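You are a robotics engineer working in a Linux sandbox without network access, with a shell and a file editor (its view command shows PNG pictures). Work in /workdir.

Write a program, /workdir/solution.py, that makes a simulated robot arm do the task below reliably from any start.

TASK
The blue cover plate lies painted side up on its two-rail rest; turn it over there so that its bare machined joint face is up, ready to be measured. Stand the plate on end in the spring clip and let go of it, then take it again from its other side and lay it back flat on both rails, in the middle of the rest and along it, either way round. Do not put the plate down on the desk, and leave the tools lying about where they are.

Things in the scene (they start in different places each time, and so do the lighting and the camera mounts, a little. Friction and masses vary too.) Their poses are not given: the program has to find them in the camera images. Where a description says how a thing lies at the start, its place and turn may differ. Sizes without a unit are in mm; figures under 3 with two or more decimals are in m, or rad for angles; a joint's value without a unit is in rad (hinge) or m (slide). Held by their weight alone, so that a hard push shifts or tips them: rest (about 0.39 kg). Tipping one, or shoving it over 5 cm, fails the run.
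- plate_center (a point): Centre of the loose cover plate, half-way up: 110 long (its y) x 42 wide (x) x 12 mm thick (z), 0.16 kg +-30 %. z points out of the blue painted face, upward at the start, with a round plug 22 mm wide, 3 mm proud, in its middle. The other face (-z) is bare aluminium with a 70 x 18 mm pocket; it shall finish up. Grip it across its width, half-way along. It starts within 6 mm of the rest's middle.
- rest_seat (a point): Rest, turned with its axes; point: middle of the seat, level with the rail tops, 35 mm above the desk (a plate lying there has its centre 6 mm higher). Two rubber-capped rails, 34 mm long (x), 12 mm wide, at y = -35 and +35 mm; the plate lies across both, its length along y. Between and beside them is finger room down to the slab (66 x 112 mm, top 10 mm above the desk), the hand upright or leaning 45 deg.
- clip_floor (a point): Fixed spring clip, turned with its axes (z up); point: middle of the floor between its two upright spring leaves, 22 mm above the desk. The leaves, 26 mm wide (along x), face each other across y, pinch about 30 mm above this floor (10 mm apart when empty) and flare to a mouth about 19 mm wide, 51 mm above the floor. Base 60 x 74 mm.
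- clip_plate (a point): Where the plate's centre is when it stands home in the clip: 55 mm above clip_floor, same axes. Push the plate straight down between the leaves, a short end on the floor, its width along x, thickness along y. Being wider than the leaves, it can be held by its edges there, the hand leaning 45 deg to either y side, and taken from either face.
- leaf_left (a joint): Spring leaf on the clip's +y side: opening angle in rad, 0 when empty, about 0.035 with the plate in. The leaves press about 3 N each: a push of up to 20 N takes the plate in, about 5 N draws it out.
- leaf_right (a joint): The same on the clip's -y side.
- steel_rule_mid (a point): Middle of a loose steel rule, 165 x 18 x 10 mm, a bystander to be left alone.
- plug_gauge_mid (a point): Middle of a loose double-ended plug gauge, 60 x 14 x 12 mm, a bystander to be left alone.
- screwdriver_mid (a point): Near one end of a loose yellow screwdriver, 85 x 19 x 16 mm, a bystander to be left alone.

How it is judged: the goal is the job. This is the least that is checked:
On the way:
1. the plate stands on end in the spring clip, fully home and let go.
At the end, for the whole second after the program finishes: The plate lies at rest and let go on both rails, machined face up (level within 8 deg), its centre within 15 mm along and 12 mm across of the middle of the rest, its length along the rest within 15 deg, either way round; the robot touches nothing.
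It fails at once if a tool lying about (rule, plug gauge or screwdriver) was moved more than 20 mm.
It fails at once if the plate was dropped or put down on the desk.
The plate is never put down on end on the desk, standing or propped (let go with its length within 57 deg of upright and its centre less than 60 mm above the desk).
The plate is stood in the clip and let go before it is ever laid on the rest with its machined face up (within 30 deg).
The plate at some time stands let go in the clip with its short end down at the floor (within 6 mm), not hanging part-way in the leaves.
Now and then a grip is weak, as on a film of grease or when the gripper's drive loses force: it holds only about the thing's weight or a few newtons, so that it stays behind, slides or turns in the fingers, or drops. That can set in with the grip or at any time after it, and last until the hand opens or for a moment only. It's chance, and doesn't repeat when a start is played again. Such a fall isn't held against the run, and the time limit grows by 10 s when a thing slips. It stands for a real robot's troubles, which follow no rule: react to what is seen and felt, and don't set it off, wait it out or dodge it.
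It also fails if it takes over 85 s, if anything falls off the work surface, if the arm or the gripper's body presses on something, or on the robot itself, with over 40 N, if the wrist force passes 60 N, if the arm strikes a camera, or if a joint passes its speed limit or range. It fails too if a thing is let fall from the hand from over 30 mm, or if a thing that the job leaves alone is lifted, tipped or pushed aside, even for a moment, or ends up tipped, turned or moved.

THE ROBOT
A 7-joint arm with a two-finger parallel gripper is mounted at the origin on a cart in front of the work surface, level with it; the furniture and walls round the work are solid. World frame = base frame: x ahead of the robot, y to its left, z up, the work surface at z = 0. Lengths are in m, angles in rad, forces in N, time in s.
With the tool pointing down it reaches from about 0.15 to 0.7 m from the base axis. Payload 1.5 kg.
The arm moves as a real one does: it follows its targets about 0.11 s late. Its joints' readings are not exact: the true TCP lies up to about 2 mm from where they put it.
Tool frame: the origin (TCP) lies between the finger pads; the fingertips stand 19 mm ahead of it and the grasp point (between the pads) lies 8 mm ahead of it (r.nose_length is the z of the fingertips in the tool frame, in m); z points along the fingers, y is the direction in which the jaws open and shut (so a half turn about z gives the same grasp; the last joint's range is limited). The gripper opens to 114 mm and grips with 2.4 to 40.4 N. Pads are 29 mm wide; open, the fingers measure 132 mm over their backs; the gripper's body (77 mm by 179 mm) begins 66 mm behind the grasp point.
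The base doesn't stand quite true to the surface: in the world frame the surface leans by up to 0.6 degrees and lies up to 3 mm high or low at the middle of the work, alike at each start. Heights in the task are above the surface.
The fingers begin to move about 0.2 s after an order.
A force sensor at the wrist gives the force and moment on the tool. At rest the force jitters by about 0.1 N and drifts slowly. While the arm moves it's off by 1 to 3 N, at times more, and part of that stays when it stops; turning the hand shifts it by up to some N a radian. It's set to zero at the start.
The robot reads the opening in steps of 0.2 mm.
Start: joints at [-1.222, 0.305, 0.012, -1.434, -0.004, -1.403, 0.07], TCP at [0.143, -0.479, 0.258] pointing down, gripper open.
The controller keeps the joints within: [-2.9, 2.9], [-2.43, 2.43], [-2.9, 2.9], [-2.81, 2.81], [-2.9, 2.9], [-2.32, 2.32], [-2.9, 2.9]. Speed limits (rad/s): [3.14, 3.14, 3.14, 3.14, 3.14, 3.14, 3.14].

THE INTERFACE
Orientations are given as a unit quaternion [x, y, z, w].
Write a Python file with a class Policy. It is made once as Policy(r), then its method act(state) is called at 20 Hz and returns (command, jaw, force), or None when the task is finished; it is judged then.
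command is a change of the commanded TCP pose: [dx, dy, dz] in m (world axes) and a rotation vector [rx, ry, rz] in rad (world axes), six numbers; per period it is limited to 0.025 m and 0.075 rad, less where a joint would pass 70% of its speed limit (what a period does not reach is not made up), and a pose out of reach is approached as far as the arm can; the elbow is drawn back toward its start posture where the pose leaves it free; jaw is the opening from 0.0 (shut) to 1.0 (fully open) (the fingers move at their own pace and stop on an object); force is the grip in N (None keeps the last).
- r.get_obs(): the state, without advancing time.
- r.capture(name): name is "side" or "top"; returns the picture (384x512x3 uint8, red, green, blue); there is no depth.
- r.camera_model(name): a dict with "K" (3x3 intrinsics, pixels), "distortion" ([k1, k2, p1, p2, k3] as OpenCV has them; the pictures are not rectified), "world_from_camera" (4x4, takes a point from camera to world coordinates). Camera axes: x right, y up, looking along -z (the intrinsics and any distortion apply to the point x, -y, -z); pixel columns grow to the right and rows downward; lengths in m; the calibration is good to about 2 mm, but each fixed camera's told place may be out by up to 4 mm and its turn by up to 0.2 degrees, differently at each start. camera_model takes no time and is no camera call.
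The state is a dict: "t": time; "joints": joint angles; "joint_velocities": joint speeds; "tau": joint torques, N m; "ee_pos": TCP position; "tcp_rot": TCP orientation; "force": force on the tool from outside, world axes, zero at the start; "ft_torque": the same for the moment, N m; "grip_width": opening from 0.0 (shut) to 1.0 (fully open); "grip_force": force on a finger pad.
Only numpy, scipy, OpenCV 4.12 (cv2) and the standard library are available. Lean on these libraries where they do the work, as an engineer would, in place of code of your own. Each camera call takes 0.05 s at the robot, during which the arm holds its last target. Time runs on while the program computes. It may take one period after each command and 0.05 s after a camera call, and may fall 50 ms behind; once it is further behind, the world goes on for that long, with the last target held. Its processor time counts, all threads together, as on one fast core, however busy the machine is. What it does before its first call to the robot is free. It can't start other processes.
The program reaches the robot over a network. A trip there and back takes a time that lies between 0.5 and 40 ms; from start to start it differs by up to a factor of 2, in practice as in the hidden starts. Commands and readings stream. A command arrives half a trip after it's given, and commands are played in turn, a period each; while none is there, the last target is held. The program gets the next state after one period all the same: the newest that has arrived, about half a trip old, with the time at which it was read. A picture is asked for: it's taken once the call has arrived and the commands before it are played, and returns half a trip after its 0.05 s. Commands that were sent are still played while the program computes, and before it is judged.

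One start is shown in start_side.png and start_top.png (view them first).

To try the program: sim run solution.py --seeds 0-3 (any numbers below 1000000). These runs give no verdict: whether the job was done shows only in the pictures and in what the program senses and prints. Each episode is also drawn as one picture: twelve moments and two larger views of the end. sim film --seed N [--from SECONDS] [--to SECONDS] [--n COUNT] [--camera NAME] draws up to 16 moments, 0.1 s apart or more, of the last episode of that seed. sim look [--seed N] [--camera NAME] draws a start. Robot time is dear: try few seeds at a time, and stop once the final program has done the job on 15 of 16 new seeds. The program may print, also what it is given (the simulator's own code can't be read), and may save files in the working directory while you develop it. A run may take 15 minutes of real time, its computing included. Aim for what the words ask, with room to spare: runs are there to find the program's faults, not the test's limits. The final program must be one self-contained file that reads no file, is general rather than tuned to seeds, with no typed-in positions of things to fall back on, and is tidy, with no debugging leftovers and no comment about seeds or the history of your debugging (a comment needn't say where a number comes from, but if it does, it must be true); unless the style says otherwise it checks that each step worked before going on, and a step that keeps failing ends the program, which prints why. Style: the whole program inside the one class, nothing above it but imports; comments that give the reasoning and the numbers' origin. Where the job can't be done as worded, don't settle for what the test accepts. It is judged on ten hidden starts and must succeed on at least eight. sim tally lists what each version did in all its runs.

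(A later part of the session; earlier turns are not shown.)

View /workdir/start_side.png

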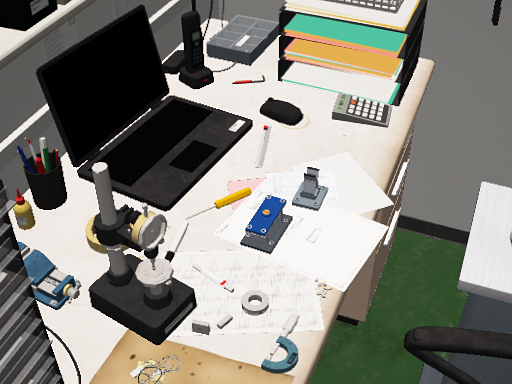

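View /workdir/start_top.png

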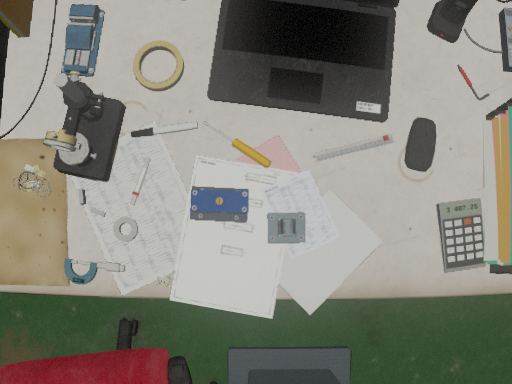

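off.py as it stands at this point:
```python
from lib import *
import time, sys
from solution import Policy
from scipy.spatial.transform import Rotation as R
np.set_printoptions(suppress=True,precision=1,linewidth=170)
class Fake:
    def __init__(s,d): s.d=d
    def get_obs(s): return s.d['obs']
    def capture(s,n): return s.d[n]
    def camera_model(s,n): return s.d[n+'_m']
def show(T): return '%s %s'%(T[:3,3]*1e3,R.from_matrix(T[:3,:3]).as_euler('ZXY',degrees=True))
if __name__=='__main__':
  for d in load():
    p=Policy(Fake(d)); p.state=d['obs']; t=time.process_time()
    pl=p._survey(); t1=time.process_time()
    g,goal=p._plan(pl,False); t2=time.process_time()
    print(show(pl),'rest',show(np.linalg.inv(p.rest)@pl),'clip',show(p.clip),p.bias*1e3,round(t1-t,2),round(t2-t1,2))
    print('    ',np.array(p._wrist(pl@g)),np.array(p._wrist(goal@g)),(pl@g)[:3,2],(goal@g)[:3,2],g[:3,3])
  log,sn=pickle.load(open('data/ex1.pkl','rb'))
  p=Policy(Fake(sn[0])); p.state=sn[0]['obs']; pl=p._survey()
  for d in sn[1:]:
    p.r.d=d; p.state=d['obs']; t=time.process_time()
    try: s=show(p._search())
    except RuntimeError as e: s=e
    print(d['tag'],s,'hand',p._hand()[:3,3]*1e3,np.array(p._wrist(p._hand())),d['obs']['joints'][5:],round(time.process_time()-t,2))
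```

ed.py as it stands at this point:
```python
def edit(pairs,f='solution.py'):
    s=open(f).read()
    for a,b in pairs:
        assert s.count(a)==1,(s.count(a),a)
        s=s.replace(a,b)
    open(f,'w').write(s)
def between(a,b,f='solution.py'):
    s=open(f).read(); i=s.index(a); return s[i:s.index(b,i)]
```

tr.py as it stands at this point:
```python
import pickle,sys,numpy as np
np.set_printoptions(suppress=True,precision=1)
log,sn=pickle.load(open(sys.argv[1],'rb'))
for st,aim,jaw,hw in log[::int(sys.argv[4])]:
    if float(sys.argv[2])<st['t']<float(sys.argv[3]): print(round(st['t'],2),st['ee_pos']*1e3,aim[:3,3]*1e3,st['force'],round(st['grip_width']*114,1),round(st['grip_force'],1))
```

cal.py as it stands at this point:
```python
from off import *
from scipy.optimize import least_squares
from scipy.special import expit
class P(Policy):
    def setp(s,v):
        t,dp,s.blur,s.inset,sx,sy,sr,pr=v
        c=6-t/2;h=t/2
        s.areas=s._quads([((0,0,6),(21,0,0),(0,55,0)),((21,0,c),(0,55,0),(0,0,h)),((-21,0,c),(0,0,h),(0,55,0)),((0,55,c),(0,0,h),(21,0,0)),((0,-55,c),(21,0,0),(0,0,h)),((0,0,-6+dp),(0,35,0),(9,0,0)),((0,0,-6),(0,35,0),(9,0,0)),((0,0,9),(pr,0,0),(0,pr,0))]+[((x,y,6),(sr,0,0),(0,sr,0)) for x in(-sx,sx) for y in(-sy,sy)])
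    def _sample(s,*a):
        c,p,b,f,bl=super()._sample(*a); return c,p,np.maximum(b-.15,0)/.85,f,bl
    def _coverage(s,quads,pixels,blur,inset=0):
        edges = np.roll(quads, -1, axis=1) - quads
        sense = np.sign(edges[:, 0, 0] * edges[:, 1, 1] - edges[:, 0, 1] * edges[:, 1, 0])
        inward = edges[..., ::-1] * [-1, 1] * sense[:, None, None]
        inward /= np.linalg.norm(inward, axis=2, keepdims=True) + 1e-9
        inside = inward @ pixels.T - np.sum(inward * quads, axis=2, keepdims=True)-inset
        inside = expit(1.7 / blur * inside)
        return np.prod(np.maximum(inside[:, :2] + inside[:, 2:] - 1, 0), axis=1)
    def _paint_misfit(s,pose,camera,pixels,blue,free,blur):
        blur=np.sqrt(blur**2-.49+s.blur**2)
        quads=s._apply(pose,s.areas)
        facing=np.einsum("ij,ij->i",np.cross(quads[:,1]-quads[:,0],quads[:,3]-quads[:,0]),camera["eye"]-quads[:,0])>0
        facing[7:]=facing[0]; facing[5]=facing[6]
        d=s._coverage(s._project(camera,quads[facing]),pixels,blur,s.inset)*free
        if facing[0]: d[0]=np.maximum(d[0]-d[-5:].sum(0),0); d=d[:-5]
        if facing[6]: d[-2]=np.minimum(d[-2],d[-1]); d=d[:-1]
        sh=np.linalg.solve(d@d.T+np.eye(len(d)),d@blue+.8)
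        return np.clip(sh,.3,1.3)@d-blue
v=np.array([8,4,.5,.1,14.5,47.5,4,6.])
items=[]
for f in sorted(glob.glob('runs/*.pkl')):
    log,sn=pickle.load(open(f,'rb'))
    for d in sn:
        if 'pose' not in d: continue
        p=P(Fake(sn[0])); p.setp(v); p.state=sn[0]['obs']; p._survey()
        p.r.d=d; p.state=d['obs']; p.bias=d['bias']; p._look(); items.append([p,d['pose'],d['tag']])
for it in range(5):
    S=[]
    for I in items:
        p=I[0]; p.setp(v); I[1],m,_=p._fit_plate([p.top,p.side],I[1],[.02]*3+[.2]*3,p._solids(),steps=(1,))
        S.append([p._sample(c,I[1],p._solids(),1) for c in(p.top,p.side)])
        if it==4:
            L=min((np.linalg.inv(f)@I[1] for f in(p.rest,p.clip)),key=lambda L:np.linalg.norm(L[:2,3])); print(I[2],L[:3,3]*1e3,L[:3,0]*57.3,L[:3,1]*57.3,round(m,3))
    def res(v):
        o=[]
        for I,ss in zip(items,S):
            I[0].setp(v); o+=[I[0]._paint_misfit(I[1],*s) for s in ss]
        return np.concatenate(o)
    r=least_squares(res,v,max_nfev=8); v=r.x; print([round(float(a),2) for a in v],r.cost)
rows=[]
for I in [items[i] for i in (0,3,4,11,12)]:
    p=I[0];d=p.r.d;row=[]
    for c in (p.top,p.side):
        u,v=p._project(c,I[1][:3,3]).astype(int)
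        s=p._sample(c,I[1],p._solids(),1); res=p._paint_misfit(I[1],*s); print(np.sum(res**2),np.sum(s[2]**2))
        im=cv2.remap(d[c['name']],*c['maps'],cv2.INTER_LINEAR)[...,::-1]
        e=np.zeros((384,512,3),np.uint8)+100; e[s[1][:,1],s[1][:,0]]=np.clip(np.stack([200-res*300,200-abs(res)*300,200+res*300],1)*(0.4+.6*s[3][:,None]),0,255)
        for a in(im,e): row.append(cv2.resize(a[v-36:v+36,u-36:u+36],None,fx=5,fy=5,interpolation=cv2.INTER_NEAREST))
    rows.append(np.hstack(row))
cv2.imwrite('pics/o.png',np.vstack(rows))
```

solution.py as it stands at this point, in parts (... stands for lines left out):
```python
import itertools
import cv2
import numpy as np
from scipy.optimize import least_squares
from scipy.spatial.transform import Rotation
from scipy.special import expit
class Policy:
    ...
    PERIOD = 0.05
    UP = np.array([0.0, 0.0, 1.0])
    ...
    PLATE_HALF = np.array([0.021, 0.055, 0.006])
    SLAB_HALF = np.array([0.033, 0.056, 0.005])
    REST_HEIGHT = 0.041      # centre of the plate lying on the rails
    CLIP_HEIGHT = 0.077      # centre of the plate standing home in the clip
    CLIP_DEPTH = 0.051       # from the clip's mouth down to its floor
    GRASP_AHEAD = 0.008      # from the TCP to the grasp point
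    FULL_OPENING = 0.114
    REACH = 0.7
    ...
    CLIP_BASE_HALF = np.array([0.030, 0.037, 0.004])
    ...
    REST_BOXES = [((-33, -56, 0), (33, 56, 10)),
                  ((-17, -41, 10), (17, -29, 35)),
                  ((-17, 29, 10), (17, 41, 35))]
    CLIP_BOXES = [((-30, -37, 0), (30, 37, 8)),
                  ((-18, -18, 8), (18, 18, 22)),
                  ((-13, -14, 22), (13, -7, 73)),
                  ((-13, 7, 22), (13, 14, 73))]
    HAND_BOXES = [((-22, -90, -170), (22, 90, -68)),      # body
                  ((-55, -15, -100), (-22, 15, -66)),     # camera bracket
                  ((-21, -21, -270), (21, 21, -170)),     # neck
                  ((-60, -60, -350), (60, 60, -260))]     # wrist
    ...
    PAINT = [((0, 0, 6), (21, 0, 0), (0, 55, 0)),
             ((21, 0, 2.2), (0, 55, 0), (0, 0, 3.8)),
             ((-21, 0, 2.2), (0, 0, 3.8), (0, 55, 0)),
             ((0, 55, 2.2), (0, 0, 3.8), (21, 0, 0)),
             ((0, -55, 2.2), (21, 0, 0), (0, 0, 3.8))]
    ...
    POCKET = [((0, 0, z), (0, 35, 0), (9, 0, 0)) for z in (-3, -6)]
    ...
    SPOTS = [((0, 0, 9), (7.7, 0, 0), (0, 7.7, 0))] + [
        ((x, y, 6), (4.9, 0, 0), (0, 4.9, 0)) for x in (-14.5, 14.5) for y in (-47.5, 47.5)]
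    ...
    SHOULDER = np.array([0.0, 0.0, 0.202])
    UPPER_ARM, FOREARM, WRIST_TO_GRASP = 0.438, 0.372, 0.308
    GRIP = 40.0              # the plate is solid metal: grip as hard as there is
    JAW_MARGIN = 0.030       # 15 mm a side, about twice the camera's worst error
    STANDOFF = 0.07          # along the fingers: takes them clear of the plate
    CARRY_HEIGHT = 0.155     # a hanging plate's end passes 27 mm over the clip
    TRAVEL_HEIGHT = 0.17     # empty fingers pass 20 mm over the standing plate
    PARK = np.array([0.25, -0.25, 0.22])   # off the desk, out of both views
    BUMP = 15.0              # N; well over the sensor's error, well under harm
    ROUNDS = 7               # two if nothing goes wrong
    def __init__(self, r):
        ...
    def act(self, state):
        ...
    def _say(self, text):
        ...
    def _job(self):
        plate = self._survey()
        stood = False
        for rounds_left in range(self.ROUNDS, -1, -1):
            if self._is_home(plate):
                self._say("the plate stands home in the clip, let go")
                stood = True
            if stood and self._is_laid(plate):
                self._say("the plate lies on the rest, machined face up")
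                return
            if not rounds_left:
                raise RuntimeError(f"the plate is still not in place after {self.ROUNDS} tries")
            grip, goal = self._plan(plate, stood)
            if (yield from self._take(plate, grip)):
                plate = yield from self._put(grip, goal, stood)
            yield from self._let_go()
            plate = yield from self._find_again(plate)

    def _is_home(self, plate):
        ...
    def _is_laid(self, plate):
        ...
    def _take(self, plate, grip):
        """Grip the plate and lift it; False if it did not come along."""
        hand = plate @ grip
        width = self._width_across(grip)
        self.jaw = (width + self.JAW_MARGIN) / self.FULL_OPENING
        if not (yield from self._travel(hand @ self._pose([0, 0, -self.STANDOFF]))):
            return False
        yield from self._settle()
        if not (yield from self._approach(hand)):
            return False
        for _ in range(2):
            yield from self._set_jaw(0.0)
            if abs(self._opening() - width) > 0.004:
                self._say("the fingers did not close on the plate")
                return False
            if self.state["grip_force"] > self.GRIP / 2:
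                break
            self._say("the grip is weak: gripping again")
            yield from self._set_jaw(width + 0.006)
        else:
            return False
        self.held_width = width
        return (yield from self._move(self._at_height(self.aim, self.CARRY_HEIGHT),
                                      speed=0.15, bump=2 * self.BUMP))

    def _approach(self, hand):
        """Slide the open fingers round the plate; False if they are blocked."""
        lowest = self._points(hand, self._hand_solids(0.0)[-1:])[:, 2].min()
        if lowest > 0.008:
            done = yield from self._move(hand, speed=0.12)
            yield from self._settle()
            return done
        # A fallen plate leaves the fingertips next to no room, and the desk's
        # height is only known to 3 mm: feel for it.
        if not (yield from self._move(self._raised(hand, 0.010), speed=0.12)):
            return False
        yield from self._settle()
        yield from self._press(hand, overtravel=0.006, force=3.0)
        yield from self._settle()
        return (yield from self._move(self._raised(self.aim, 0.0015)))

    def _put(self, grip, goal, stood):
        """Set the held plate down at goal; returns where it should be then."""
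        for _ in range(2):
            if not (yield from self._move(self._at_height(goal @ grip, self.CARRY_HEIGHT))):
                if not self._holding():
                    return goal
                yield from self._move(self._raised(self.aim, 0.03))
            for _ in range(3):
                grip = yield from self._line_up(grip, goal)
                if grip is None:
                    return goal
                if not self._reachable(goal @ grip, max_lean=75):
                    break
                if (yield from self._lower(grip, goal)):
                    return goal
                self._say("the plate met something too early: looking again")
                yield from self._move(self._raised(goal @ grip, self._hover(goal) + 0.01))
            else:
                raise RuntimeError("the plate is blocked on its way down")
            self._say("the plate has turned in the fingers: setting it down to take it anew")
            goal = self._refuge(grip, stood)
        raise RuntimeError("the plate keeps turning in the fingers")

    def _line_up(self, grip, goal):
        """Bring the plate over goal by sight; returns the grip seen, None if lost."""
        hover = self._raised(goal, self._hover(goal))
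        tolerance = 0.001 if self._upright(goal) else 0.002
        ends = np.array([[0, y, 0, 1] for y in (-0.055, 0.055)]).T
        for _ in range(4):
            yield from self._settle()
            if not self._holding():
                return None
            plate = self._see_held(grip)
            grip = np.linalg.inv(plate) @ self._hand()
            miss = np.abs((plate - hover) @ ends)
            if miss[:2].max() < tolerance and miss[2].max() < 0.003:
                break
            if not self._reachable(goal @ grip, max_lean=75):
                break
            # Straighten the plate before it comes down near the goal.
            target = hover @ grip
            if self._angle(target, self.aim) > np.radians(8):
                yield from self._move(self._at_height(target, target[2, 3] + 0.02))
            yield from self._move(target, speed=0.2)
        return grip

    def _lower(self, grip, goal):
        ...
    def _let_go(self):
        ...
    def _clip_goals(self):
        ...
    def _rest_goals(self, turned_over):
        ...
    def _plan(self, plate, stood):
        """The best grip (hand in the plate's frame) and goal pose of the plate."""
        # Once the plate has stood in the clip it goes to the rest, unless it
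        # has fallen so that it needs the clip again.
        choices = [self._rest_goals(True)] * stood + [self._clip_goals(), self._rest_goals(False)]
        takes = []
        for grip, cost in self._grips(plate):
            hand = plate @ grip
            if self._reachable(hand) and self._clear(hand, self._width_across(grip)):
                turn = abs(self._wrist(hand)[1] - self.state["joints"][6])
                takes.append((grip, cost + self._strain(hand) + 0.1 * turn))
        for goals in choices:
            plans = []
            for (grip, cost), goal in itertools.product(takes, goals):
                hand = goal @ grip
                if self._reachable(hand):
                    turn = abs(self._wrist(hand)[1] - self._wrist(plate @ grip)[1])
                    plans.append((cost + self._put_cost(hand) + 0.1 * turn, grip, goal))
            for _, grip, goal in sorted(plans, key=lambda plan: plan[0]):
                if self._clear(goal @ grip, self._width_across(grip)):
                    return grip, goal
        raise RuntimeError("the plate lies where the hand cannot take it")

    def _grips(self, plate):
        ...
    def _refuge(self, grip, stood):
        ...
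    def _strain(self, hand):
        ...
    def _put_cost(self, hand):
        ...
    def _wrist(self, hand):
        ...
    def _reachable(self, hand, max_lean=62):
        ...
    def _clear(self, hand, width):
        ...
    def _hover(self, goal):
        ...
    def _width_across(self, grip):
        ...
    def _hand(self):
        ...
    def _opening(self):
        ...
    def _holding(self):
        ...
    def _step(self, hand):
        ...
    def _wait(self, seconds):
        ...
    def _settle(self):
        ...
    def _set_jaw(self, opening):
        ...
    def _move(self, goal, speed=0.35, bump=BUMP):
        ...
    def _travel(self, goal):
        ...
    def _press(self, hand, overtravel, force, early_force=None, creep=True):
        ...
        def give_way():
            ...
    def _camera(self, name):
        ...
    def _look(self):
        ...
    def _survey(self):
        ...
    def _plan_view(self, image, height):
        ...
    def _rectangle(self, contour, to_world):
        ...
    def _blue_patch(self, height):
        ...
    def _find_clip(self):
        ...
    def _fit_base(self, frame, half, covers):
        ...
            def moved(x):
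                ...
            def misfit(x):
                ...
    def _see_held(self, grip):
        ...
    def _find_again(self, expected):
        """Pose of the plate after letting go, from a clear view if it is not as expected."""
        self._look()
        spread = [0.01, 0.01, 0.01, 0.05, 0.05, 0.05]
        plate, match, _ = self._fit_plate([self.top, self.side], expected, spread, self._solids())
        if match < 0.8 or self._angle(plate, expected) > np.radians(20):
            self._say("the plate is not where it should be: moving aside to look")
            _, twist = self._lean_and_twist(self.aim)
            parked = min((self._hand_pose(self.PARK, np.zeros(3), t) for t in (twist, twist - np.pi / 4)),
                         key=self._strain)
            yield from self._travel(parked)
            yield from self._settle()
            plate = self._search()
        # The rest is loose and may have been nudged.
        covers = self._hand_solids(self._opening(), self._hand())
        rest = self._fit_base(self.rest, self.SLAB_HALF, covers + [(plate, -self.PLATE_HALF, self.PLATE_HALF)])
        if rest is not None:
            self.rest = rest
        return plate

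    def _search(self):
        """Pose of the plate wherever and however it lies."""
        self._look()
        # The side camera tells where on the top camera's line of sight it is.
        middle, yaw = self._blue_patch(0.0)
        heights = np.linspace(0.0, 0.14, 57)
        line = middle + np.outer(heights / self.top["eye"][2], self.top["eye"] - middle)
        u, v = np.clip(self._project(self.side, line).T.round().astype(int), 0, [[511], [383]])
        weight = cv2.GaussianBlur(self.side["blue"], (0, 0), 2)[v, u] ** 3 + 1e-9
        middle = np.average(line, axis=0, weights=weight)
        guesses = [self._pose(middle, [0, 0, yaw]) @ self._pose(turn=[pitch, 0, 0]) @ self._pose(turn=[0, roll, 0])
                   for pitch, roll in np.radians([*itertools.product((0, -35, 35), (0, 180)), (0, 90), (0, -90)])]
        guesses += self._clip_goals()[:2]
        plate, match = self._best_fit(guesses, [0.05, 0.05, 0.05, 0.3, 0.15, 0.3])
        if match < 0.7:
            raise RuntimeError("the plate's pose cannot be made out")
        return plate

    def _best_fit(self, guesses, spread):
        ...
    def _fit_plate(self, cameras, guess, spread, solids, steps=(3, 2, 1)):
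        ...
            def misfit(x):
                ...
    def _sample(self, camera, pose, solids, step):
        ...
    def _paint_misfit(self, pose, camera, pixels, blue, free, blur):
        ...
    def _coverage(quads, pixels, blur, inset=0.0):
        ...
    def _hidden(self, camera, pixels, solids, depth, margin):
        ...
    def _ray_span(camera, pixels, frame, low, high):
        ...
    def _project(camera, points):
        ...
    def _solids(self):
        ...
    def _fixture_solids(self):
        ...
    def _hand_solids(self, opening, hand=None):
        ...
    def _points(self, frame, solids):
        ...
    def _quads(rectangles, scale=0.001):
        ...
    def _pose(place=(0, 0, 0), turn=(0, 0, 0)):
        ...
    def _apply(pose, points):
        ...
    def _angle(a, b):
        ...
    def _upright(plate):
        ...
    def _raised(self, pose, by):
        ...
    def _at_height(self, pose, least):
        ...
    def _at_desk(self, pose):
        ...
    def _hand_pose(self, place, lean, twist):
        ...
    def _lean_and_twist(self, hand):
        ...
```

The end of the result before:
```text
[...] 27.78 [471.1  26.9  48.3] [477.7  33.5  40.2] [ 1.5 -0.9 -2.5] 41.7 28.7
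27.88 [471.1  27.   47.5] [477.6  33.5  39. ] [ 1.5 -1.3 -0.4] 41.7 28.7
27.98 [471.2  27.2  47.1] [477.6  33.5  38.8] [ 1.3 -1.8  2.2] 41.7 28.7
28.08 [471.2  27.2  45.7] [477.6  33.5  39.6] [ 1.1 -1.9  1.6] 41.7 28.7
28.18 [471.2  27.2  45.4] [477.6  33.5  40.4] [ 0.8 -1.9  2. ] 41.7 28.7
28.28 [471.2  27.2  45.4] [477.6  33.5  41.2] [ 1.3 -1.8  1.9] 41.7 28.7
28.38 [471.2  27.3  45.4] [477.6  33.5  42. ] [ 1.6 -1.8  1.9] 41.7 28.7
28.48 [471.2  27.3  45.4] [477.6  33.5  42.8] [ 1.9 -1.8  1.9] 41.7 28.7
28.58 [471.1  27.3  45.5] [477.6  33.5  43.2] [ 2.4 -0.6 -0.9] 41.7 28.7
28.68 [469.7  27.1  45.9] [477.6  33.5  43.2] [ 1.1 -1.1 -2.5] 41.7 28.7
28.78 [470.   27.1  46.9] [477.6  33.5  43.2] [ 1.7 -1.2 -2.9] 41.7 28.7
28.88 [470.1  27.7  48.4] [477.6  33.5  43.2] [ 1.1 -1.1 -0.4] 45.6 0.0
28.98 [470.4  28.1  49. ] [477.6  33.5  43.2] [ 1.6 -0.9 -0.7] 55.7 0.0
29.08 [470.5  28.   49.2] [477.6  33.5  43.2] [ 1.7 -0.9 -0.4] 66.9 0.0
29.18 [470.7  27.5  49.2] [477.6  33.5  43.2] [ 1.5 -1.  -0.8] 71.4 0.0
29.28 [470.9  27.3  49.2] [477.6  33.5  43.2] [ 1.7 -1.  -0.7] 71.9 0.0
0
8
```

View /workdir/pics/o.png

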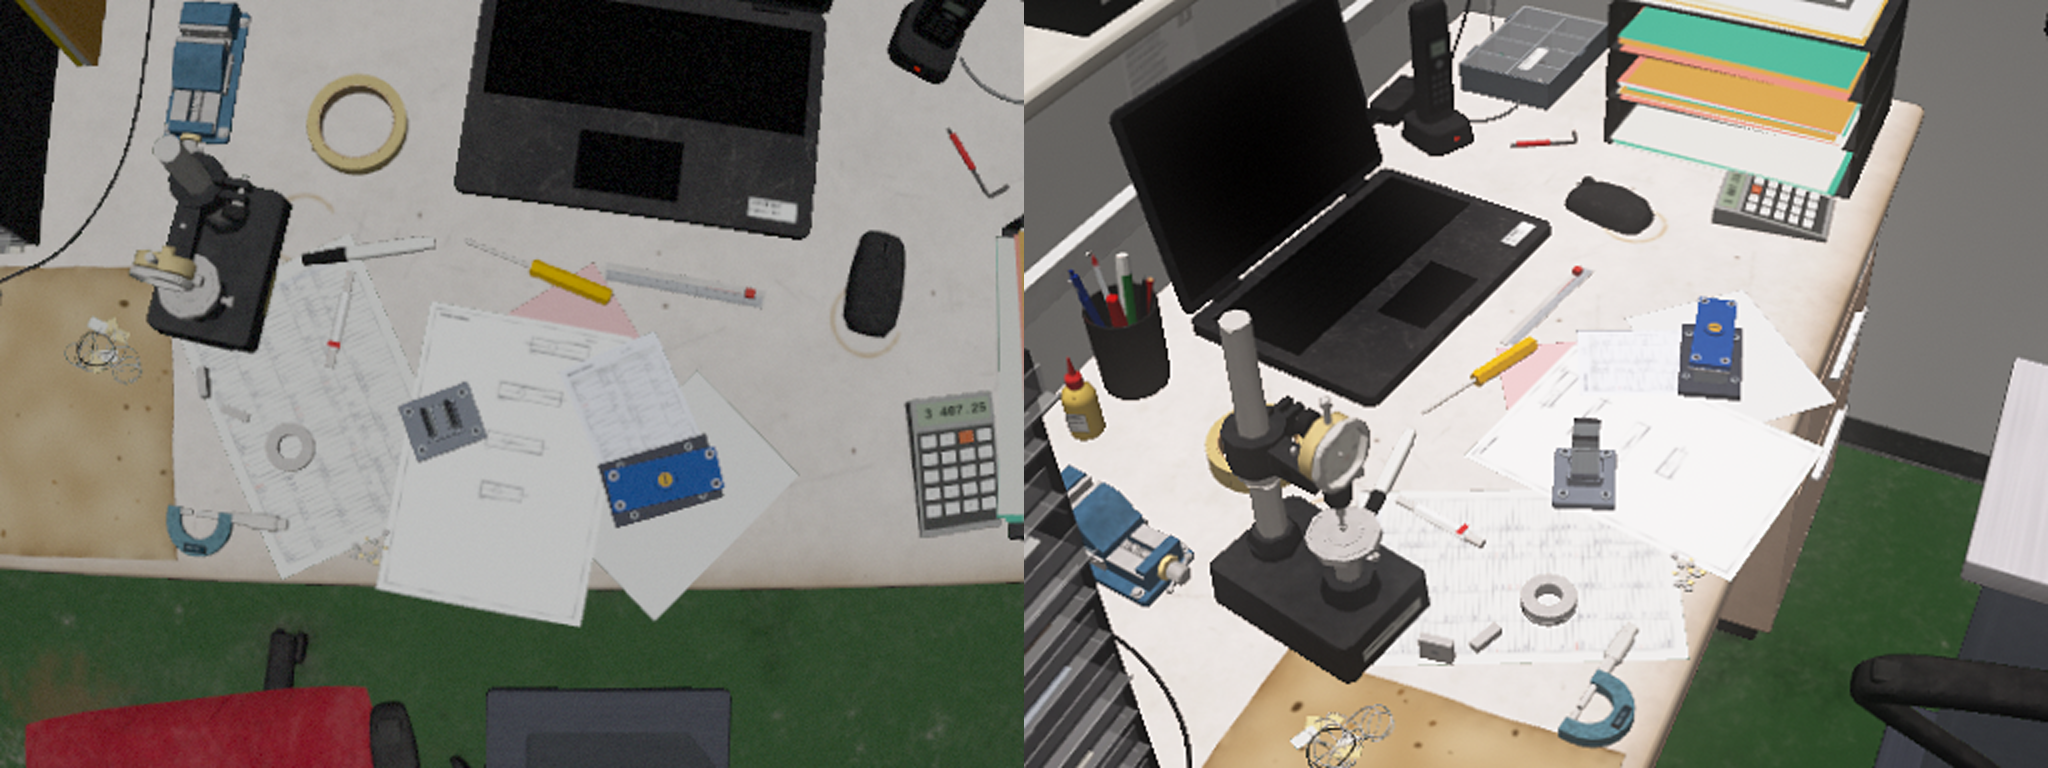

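```bash
cd /workdir; python3 - <<'E'
from off import *
d=load()[9]
def ray(m,uv):
    x,y=cv2.undistortPoints(np.array([[uv]],float)/2,m['K'],m['distortion'])[0,0]; T=m['world_from_camera']; return T[:3,3],T[:3,:3]@[x,-y,-1]
for n,a,b in(('dial',(163,265),(1330,430)),('column',(168,150),(1236,320))):
    (o,u),(p,v)=ray(d['top_m'],a),ray(d['side_m'],(b[0]-1024,b[1])); t=np.linalg.lstsq(np.c_[u,-v],p-o,rcond=None)[0]; print(n,(o+t[0]*u)*1e3)
o,u=ray(d['side_m'],(1850-1024,195)); print('tray foot',(o-u*o[2]/u[2])*1e3)
for f in sorted(glob.glob('runs/*.pkl')):
    log,_=pickle.load(open(f,'rb')); 
    P=np.array([l[0]['ee_pos'] for l in log]); Q=R.from_quat([l[0]['tcp_rot'] for l in log])
    pts=np.vstack([P+Q.apply([0,y,z]) for y,z in((90,-.07),(-90,-.07),(90,-.16),(-90,-.16),(0,-.3)) for y in [y/1000]])
    a=pts[pts[:,0]>.33]; print(a[a[:,1].argmin()]*1e3,a[a[:,1].argmax()]*1e3, 'lowest beyond y<-.3',a[a[:,1]<-.3][:,2].min(initial=9)*1e3)
E
python3 - <<'E'
from ed import *
edit([
('''            if (yield from self._take(plate, grip)):
                plate = yield from self._put(grip, goal, stood)
            yield from self._let_go()
            plate = yield from self._find_again(plate)
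''','''            expected = None
            if (yield from self._take(plate, grip)):
                expected = yield from self._put(grip, goal, stood)
            yield from self._let_go()
            plate = yield from self._find_again(expected)
'''),
(between("        for _ in range(2):\n            yield from self._set_jaw(0.0)","    def _approach"),'''        hand = self.aim
        for _ in range(3):
            yield from self._set_jaw(0.0)
            if abs(self._opening() - width) > 0.004:
                self._say("the fingers did not close on the plate")
                return False
            # Take the weight gently, and go on only if the pads still press as told.
            yield from self._move(self._raised(hand, 0.008), speed=0.03, bump=2 * self.BUMP)
            if self.state["grip_force"] > 0.85 * self.GRIP:
                self.held_width = width
                return (yield from self._move(self._at_height(self.aim, self.CARRY_HEIGHT),
                                              speed=0.15, bump=2 * self.BUMP))
            self._say("the grip is weak: setting the plate back and gripping again")
            yield from self._move(hand, speed=0.03)
            yield from self._set_jaw(width + 0.010)
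        return False

'''),
("returns where it should be then.","returns where it should be then, None if lost."),
('''                if not self._holding():
                    return goal
''','''                if not self._holding():
                    return None
'''),
('''                if grip is None:
                    return goal
''','''                if grip is None:
                    return None
'''),
('''                if (yield from self._lower(grip, goal)):
                    return goal
''','''                if (yield from self._lower(grip, goal)):
                    return goal if self._holding() else None
'''),
(between('        """Pose of the plate after letting go','            _, twist = self._lean'),'''        """Pose of the plate after letting go, from a clear view if it is not as expected."""
        plate = None if expected is None else self._confirm(expected)
        if plate is None:
            self._say("moving aside to look for the plate")
'''),
('''    def _search(self):''','''    def _confirm(self, expected):
        """Pose of the plate if it is seen about where expected, else None."""
        self._look()
        spread = [0.01, 0.01, 0.01, 0.03, 0.03, 0.03]
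        plate, match, _ = self._fit_plate([self.top, self.side], expected, spread, self._solids())
        return plate if match > 0.75 and self._angle(plate, expected) < np.radians(10) else None

    def _search(self):'''),
("guesses += self._clip_goals()[:2]","guesses += [self._raised(goal, by) for goal in self._clip_goals()[:2] for by in (0.0, 0.025)]"),
("+ 0.1 * turn))\n        for goals","+ 0.2 * turn))\n        for goals"),
("self._put_cost(hand) + 0.1 * turn","self._put_cost(hand) + 0.2 * turn"),
])
E
cat > inj.sh <<'E'
# usage: inj.sh name seed kind leg delay duration
cat solution.py dbg_tail.py > dbg_$1.py
cat >> dbg_$1.py <<F
B2=Policy
class Policy(B2):
    legs=0; t0=None; was=None; over=False
    def act(s,st):
        c=super().act(st)
        if c is None: return c
        if s.held_width and not s.was:
            s.legs+=1
            if s.legs==$4: s.t0=st['t']
        s.was=s.held_width
        if s.t0 and not s.held_width: s.over=True
        if s.t0 and not s.over and $5<st['t']-s.t0<$5+$6:
            return (c[0],.44,c[2]) if '$3'=='drop' else (c[0],c[1],2.4)
        return c
F
sim run dbg_$1.py --seeds $2 > out_$1.txt
E
sh inj.sh a 20 drop 1 1.7 0.4; sh inj.sh b 21 drop 2 1.9 0.4; sh inj.sh c 22 weak 1 4 20; grep -hv "press False" out_[abc].txt
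```

```text
dial [632.  442.1 216.5]
column [718.6 426.1 282.9]
tray foot [ 393.5 -383.1    0. ]
[ 333.4 -277.3  317.6] [471.  511.2 384.9] lowest beyond y<-.3 9000.0
[ 498.2 -229.3  345.7] [446.2 410.  374.9] lowest beyond y<-.3 9000.0
[ 540.5 -295.5  302.1] [486.9 478.9 395.1] lowest beyond y<-.3 9000.0
[ 549.9 -278.1  361.9] [497.8 459.4 307.4] lowest beyond y<-.3 9000.0
[ 586.  -283.6  354.6] [497.7 404.3 307.5] lowest beyond y<-.3 9000.0
[ 498.1 -337.8  315.9] [518.  425.2 391.3] lowest beyond y<-.3 282.96633653831634
[ 485.2 -305.6  336. ] [374.9 410.7 307.9] lowest beyond y<-.3 331.3453149453647
[ 525.6 -260.9  317.7] [416.4 459.5 386.6] lowest beyond y<-.3 9000.0
[ 480.8 -252.   322.8] [354.2 415.  377.9] lowest beyond y<-.3 9000.0
[ 540.8 -306.9  306.7] [456.5 428.5 307.7] lowest beyond y<-.3 302.50747587936115
[ 624.2 -275.   355.5] [542.6 404.9 310.1] lowest beyond y<-.3 9000.0
[ 415.2 -244.5  341.4] [437.4 442.3 307.7] lowest beyond y<-.3 9000.0
[ 442.3 -250.8  316.5] [514.2 429.6 394.3] lowest beyond y<-.3 9000.0
[ 476.6 -236.9  308.3] [549.6 454.9 394.9] lowest beyond y<-.3 9000.0
seed 20: ran (52.79 s, 1.4 s of it while the program computed)
  peaks (forces smoothed over 0.04 s; joint_speed as a share of its limit): {'wrist_N': 10.1, 'joint_speed': 0.56}
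  printed:
    rest [440.5 -46.9] clip [489.5 197.9] bias [-2.5 -0.2 -0. ]
      7.9 s: the grip is weak: setting the plate back and gripping again
     12.4 s: the plate has slipped out of the fingers
     14.0 s: moving aside to look for the plate
     17.2 s:   free clip [-79.3 -73.3 -71.7] X[-13.2  -1.4] Y[13.1 55.8  0.3] Zz 1.00 m0.97 rest[440.5 -46.7]
     24.4 s:   press True off[ 0.1  0.1 -3.8] Fmax[2.2 1.8 7.8]
     29.8 s:   held clip [ 1.3 -5.3 86.1] X[-0.3  0.4] Y[-0.4  0.6 57.3] Zz 0.01 m0.92 grip[ 0.  -6.8  8. ] -29.4 bias[-3.7 -0.7 -0. ]
     30.8 s:   held clip [-1.  -0.1 60.5] X[-0.1 -0.2] Y[ 0.2 -0.  57.3] Zz -0.00 m0.91 grip[ 0.  -7.1  8.2] -29.4 bias[-3.7 -0.7 -0. ]
     34.5 s:   press True off[-0.   0.1 -1. ] Fmax[ 2.3  4.  10.4]
     36.5 s:   free clip [-0.1 -1.5 -1. ] X[ 0.2 -0.3] Y[ 0.3 -0.3 57.3] Zz -0.00 m0.90 rest[440.6 -46.8]
     36.5 s: the plate stands home in the clip, let go
     46.2 s:   held rest [  0.6  -2.1 120.9] X[0.  0.1] Y[  0.  -57.3  -1.2] Zz -1.00 m0.97 grip[ 0.  -4.1  8.1] -43.9 bias[-2.4 -0.5 -0. ]
     47.6 s:   held rest [ 0.1 -1.1 16. ] X[-0.1  0. ] Y[ -0.1 -57.3  -0. ] Zz -1.00 m0.97 grip[ 0.  -4.8  8. ] -43.8 bias[-2.3 -0.5 -0. ]
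     49.3 s:   press True off[-0.   0.1  0.5] Fmax[0.8 2.  8.8]
     51.4 s:   free rest [-0.2 -0.2  0.4] X[ 0.2 -1.3] Y[  0.2 -57.3  -0. ] Zz -1.00 m0.97 rest[440.5 -46.7]
     51.4 s: the plate lies on the rest, machined face up
    saved 14 low grip [(11.8, 0), (12.1, 0)] q7max 2.43
seed 20 drawn, picture: /workdir/pics/film_30_20.png
1 run
seed 21: ran (70.43 s, 1.82 s of it while the program computed)
  peaks (forces smoothed over 0.04 s; joint_speed as a share of its limit): {'wrist_N': 10.38, 'joint_speed': 0.49}
  printed:
    rest [473.5 223.4] clip [528.4  13. ] bias [2.7 0.3 0. ]
     12.1 s:   held clip [ 2.4  2.9 74.5] X[0.1 0.2] Y[-0.2  0.3 57.3] Zz 0.00 m0.93 grip[-0.   3.4  4.1] -44.7 bias[ 3.9  0.2 -0. ]
     13.1 s:   held clip [-0.3 -0.6 60.7] X[0.2 0.2] Y[-0.2 -0.2 57.3] Zz -0.00 m0.92 grip[0.  3.9 3.1] -44.8 bias[ 4.   0.2 -0. ]
     16.6 s:   press True off[ 0.1 -1.3 -3.1] Fmax[ 1.1  4.1 11.3]
     18.6 s:   free clip [ 0.4 -1.4 -2.4] X[0.5 0.8] Y[-0.8 -0.6 57.3] Zz -0.01 m0.91 rest[473.5 223.3]
     18.6 s: the plate stands home in the clip, let go
     29.3 s: moving aside to look for the plate
     32.8 s:   free rest [ 2.2 52.4 -6.2] X[-14.7   4.9] Y[ 15.   47.6 -28.1] Zz 0.87 m0.98 rest[473.6 223.2]
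     45.3 s:   held clip [ 0.7  5.2 79.1] X[-1. -0.] Y[  0.1  -1.9 -57.3] Zz 0.03 m0.92 grip[0.1 1.  4.9] 43.2 bias[ 4.   0.2 -0. ]
     46.8 s:   held clip [-0.2 -0.3 59.8] X[-0.6  0. ] Y[ -0.    0.6 -57.3] Zz -0.01 m0.92 grip[0.1 0.6 4.8] 43.8 bias[ 3.9  0.2 -0. ]
     50.3 s:   press True off[ 0.1 -1.4 -3.2] Fmax[ 1.3  4.3 10.9]
     52.3 s:   free clip [ 0.6 -1.1 -2.4] X[-0.7 -0.6] Y[  0.6   0.1 -57.3] Zz -0.00 m0.91 rest[473.6 223.3]
     52.3 s: the plate stands home in the clip, let go
     64.0 s:   held rest [  0.6   3.8 115. ] X[-0.8 -0.1] Y[-0.8 57.3  1.8] Zz -1.00 m0.97 grip[ 0.1 -4.5  0.4] 43.3 bias[ 3.5  0.3 -0. ]
     65.3 s:   held rest [ 0.7 -0.  15.7] X[-0.1 -0.2] Y[-0.1 57.3 -0.1] Zz -1.00 m0.97 grip[ 0.1 -4.5  0.8] 43.3 bias[ 3.9  0.2 -0. ]
     67.0 s:   press True off[ 0.2 -0.2  1.4] Fmax[1.3 1.4 7.7]
     69.0 s:   free rest [-1.3 -0.6  1.1] X[-0.7 -1.6] Y[-0.7 57.3  0.7] Zz -1.00 m0.97 rest[473.5 223.2]
     69.0 s: the plate lies on the rest, machined face up
    saved 15 low grip [(26.3, 0), (26.6, 0), (26.9, 0), (27.2, 0)] q7max 2.15
seed 21 drawn, picture: /workdir/pics/film_31_21.png
1 run
seed 22: ran (26.16 s, 1.22 s of it while the program computed)
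  peaks (forces smoothed over 0.04 s; joint_speed as a share of its limit): {'wrist_N': 7.09, 'joint_speed': 0.41}
  printed:
    rest [494.   16.7] clip [433.7 189.2] bias [ 0.7 -2.5  0. ]
     11.7 s:   held clip [-2.4  1.7 82.5] X[0.1 0.2] Y[-0.2 -0.1 57.3] Zz -0.00 m0.90 grip[-0.  -4.5  2.1] -45.1 bias[-1.6 -3.3  0. ]
     12.6 s:   held clip [ 0.5 -1.2 60.8] X[-0.1  0.1] Y[-0.1 -0.1 57.3] Zz -0.00 m0.90 grip[-0.  -4.1  1.3] -45.1 bias[-1.3 -3.2  0. ]
     13.2 s:   held clip [-0.4 -0.  60.3] X[ 0.2 -0.1] Y[ 0.1 -0.  57.3] Zz -0.00 m0.91 grip[-0.  -4.1  1.1] -45.2 bias[-1.5 -3.2  0. ]
     16.1 s: no support felt: the plate may have slid in the fingers
     18.1 s:   free clip [0.5 2.1 5.5] X[-0.1 -0.3] Y[ 0.3  0.3 57.3] Zz 0.00 m0.78 rest[494.   16.7]
    Stopped: the fingers hold something, but the plate is not to be seen there
    saved 16 low grip [(12.1, 2), (12.4, 2), (12.9, 2), (13.4, 2), (13.7, 2), (14.0, 2), (14.3, 2), (14.6, 2), (14.9, 2), (15.2, 2), (15.5, 2), (15.8, 2)] q7max 2.25
seed 22 drawn, picture: /workdir/pics/film_32_22.png
1 run
```

```bash
cd /workdir; sim film --seed 22 --from 15 --to 26 --n 12 --camera side; sim film --seed 21 --from 26 --to 45 --n 16 --camera side; python3 tr.py runs/r016.pkl 13.3 26 4; python3 tr.py runs/r015.pkl 26 29 3
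```

View /workdir/pics/film_32_22.png

View /workdir/pics/film_31_21.png

```text
picture: /workdir/pics/part_1_22.png
picture: /workdir/pics/part_2_21.png
13.47 [437.3 185.9 137.8] [433.8 188.1 124.4] [ 0.4  0.3 -1. ] 41.9 2.4
13.68 [437.1 186.2 131.3] [433.9 188.1 117.4] [ 0.8  0.5 -1.1] 41.9 2.4
13.88 [437.  186.5 123.7] [434.  188.  110.4] [ 0.2  1.  -1.3] 41.9 2.4
14.07 [437.2 186.4 116.4] [434.1 187.8 103.4] [ 0.4  0.2 -1.1] 41.9 2.4
14.28 [438.1 185.4 111.4] [434.  187.9  96.4] [ 0.3 -0.   5.3] 41.9 2.4
14.47 [437.7 186.  104.4] [433.8 188.   89.4] [0.3 0.1 5.1] 41.9 2.4
14.68 [437.7 185.4  96.2] [433.7 188.1  82.4] [-0.2  0.4  5. ] 41.9 2.4
14.88 [437.7 185.3  88.4] [433.6 188.4  76.6] [-0.2 -0.6  5.2] 41.9 2.4
15.07 [437.5 185.6  82.7] [433.5 188.6  74.2] [ 0.7 -0.   5.2] 41.9 2.4
15.28 [437.4 186.1  80.3] [433.4 188.6  71.8] [ 0.9 -0.3  5. ] 41.9 2.4
15.47 [437.2 186.6  78. ] [433.5 188.4  69.4] [ 1.4 -0.6  4.9] 41.9 2.4
15.68 [437.  186.9  75.6] [433.6 188.   67. ] [ 1.5 -0.8  4.9] 41.9 2.4
15.88 [437.  187.1  73.5] [433.9 187.6  64.6] [1.5 0.3 5.4] 41.9 2.4
16.07 [437.1 186.8  71.3] [434.1 187.3  62.8] [1.2 0.7 5.1] 41.9 2.4
16.27 [437.  186.8  70.8] [434.1 187.3  62.8] [ 0.7 -0.3  7.1] 41.7 40.0
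16.48 [435.8 185.4  67.3] [434.1 187.3  62.8] [-0.3  0.5  0.3] 55.7 0.0
16.68 [435.6 185.9  67.7] [434.1 187.3  62.8] [-0.   0.3  0.6] 71.4 0.0
16.88 [436.2 185.3  67.8] [434.1 187.3  62.8] [0.6 0.7 0.1] 71.9 0.0
17.07 [436.3 185.1  67.9] [434.1 187.3  62.8] [0.2 0.7 0. ] 71.9 0.0
17.27 [436.9 184.9  69. ] [437.9 173.2  77.2] [ 0.2  0.8 -0.1] 71.9 0.0
17.48 [442.1 171.1  85.1] [446.1 149.  102.9] [ 0.1  0.6 -1. ] 71.9 0.0
17.68 [450.9 147.  109.3] [449.  140.5 111.9] [1.6 0.3 0.4] 71.9 0.0
17.88 [453.6 137.7 117.9] [449.  140.5 111.9] [0.4 0.4 0.5] 71.9 0.0
18.43 [453.4 137.9 118.7] [450.1 139.6 124.9] [ 0.6  0.6 -0.1] 71.9 0.0
18.63 [453.1 138.6 133.6] [450.1 139.6 157.6] [ 0.6  0.  -0.7] 71.9 0.0
18.83 [453.4 139.6 165. ] [449.9 140.1 170. ] [0.9 0.5 1.1] 71.9 0.0
19.03 [453.3 138.2 175.9] [447.3 148.6 170. ] [-0.8 -0.8  0.4] 71.9 0.0
19.23 [451.9 148.  177.7] [442.6 163.7 170. ] [0.6 0.1 0.2] 71.9 0.0
19.43 [445.7 165.9 179.2] [437.6 179.5 170. ] [ 1.1  0.3 -0.5] 71.9 0.0
19.63 [437.5 189.6 180.3] [434.3 190.2 170. ] [0.5 0.4 1.3] 71.9 0.0
19.83 [432.7 203.2 181.2] [433.8 191.8 165.5] [-0.1  0.8  0.2] 71.9 0.0
20.03 [434.4 200.7 176.1] [433.8 191.8 152.5] [0.5 0.3 0.2] 71.9 0.0
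20.23 [434.8 196.9 162.9] [433.8 191.8 152.5] [ 0.4  0.1 -0.1] 71.9 0.0
20.43 [435.3 195.8 161.2] [433.8 191.8 152.5] [0.4 0.6 0.1] 71.9 0.0
20.63 [434.7 195.6 160.6] [433.3 192.4 150.3] [0.9 0.4 0.5] 71.9 0.0
20.83 [435.9 196.2 157.9] [433.4 192.1 134.5] [ 0.8 -0.2  0.1] 71.9 0.0
21.03 [435.8 196.  141.6] [433.5 191.8 111.8] [ 0.6  0.3 -0.6] 71.9 0.0
21.23 [435.5 195.5 118.8] [433.5 191.5  91.3] [ 0.7  0.8 -0.7] 71.9 0.0
21.43 [435.4 195.1  99.1] [433.6 191.4  82.5] [ 0.2  0.2 -0.3] 71.9 0.0
21.63 [435.5 194.9  91.3] [433.6 191.4  82.5] [0.5 0.5 1. ] 71.9 0.0
21.83 [435.6 194.8  91.2] [434.2 191.6  83.2] [0.6 0.4 2.3] 71.9 0.0
22.03 [435.4 194.6  91. ] [434.2 191.6  83.2] [0.7 0.5 4.2] 71.6 0.0
22.23 [435.2 194.4  90.9] [434.2 191.6  83.2] [0.7 0.2 5.6] 52.4 0.0
22.43 [434.7 194.2  90.8] [434.2 191.6  83.5] [0.6 0.4 5.2] 41.6 40.0
22.63 [434.7 194.2  90.9] [434.2 191.6  88.6] [0.6 0.  2.2] 41.6 40.0
22.83 [432.7 193.5  92.4] [434.2 191.6  92.3] [ 0.2  0.2 -1.1] 41.6 40.0
23.03 [434.7 195.5  98.7] [434.2 191.6 112.2] [ 1.   0.9 -2.1] 41.6 40.0
23.23 [435.3 195.1 120.9] [434.2 191.6 140.6] [ 0.4  0.2 -0.9] 41.6 40.0
23.43 [435.9 195.3 148.7] [434.2 191.6 155. ] [ 0.4  1.  -1. ] 41.6 40.0
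23.63 [435.8 195.1 161.8] [433.7 189.2 155. ] [ 0.5  0.8 -1.1] 41.6 40.0
23.83 [434.5 193.3 163.4] [433.7 189.2 155. ] [ 0.1  0.3 -1.4] 41.6 40.0
24.03 [436.  193.4 163.4] [434.5 190.2 155.4] [ 0.4  0.1 -1.3] 41.6 40.0
26.14 [487.  146.2 164. ] [485.3 178.  155. ] [-0.7 -0.3 -0.5] 41.7 39.9
26.29 [481.1 165.7 162.7] [480.2 197.7 155. ] [-0.7 -0.2 -1.5] 41.7 39.9
26.44 [477.8 182.7 163.7] [476.3 212.7 155. ] [-0.4 -0.3  0.1] 48.7 0.0
26.59 [474.9 197.5 164.2] [474.  221.5 155. ] [-0.3  1.   0.7] 50.1 0.0
26.74 [472.8 206.9 163.5] [473.5 223.3 155. ] [-0.4 -0.1 -0.4] 45.6 0.0
26.89 [471.8 212.5 163.2] [473.5 223.3 155. ] [-0.9  0.2  0. ] 29.7 0.0
27.04 [470.  216.7 161.9] [473.5 223.3 155. ] [-0.5 -0.   0. ] 12.7 0.0
27.19 [469.  218.9 161. ] [473.5 223.3 155. ] [-0.3  0.  -0. ] 0.9 0.0
27.34 [468.9 219.4 160.6] [473.5 223.3 155. ] [-0.5 -0.2  0.1] 0.5 0.0
27.49 [468.6 220.1 160.5] [473.5 223.3 155. ] [-0.5 -0.1  0.1] 0.5 0.0
27.64 [468.7 219.7 160.4] [473.  225.9 154.8] [-0.5  0.1 -0.1] 0.5 0.0
27.79 [468.8 219.4 160.3] [473.  225.9 154.8] [-0.6 -0.  -0.1] 1.2 0.0
27.94 [468.7 219.4 160.3] [473.  225.9 154.8] [-0.7 -0.2 -0.1] 15.4 0.0
28.09 [468.6 219.3 160.2] [473.  225.9 154.8] [-0.5 -0.  -0.1] 32.1 0.0
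28.24 [468.6 219.3 160.2] [473.  225.9 154.8] [-0.4 -0.1  0. ] 49.1 0.0
28.39 [468.5 219.3 160.1] [473.  225.9 154.8] [-0.6 -0.1 -0.1] 66.0 0.0
28.54 [468.4 219.3 160.1] [473.  225.9 154.8] [-0.6 -0.2  0. ] 71.8 0.0
28.69 [468.3 219.3 160. ] [473.  225.9 154.8] [-0.7 -0.2 -0. ] 71.9 0.0
28.84 [468.3 219.3 160. ] [473.  225.9 154.8] [-0.4 -0.3  0.1] 71.9 0.0
28.99 [468.2 219.3 159.9] [472.6 225.2 154.3] [-0.4 -0.2 -0. ] 71.9 0.0
```

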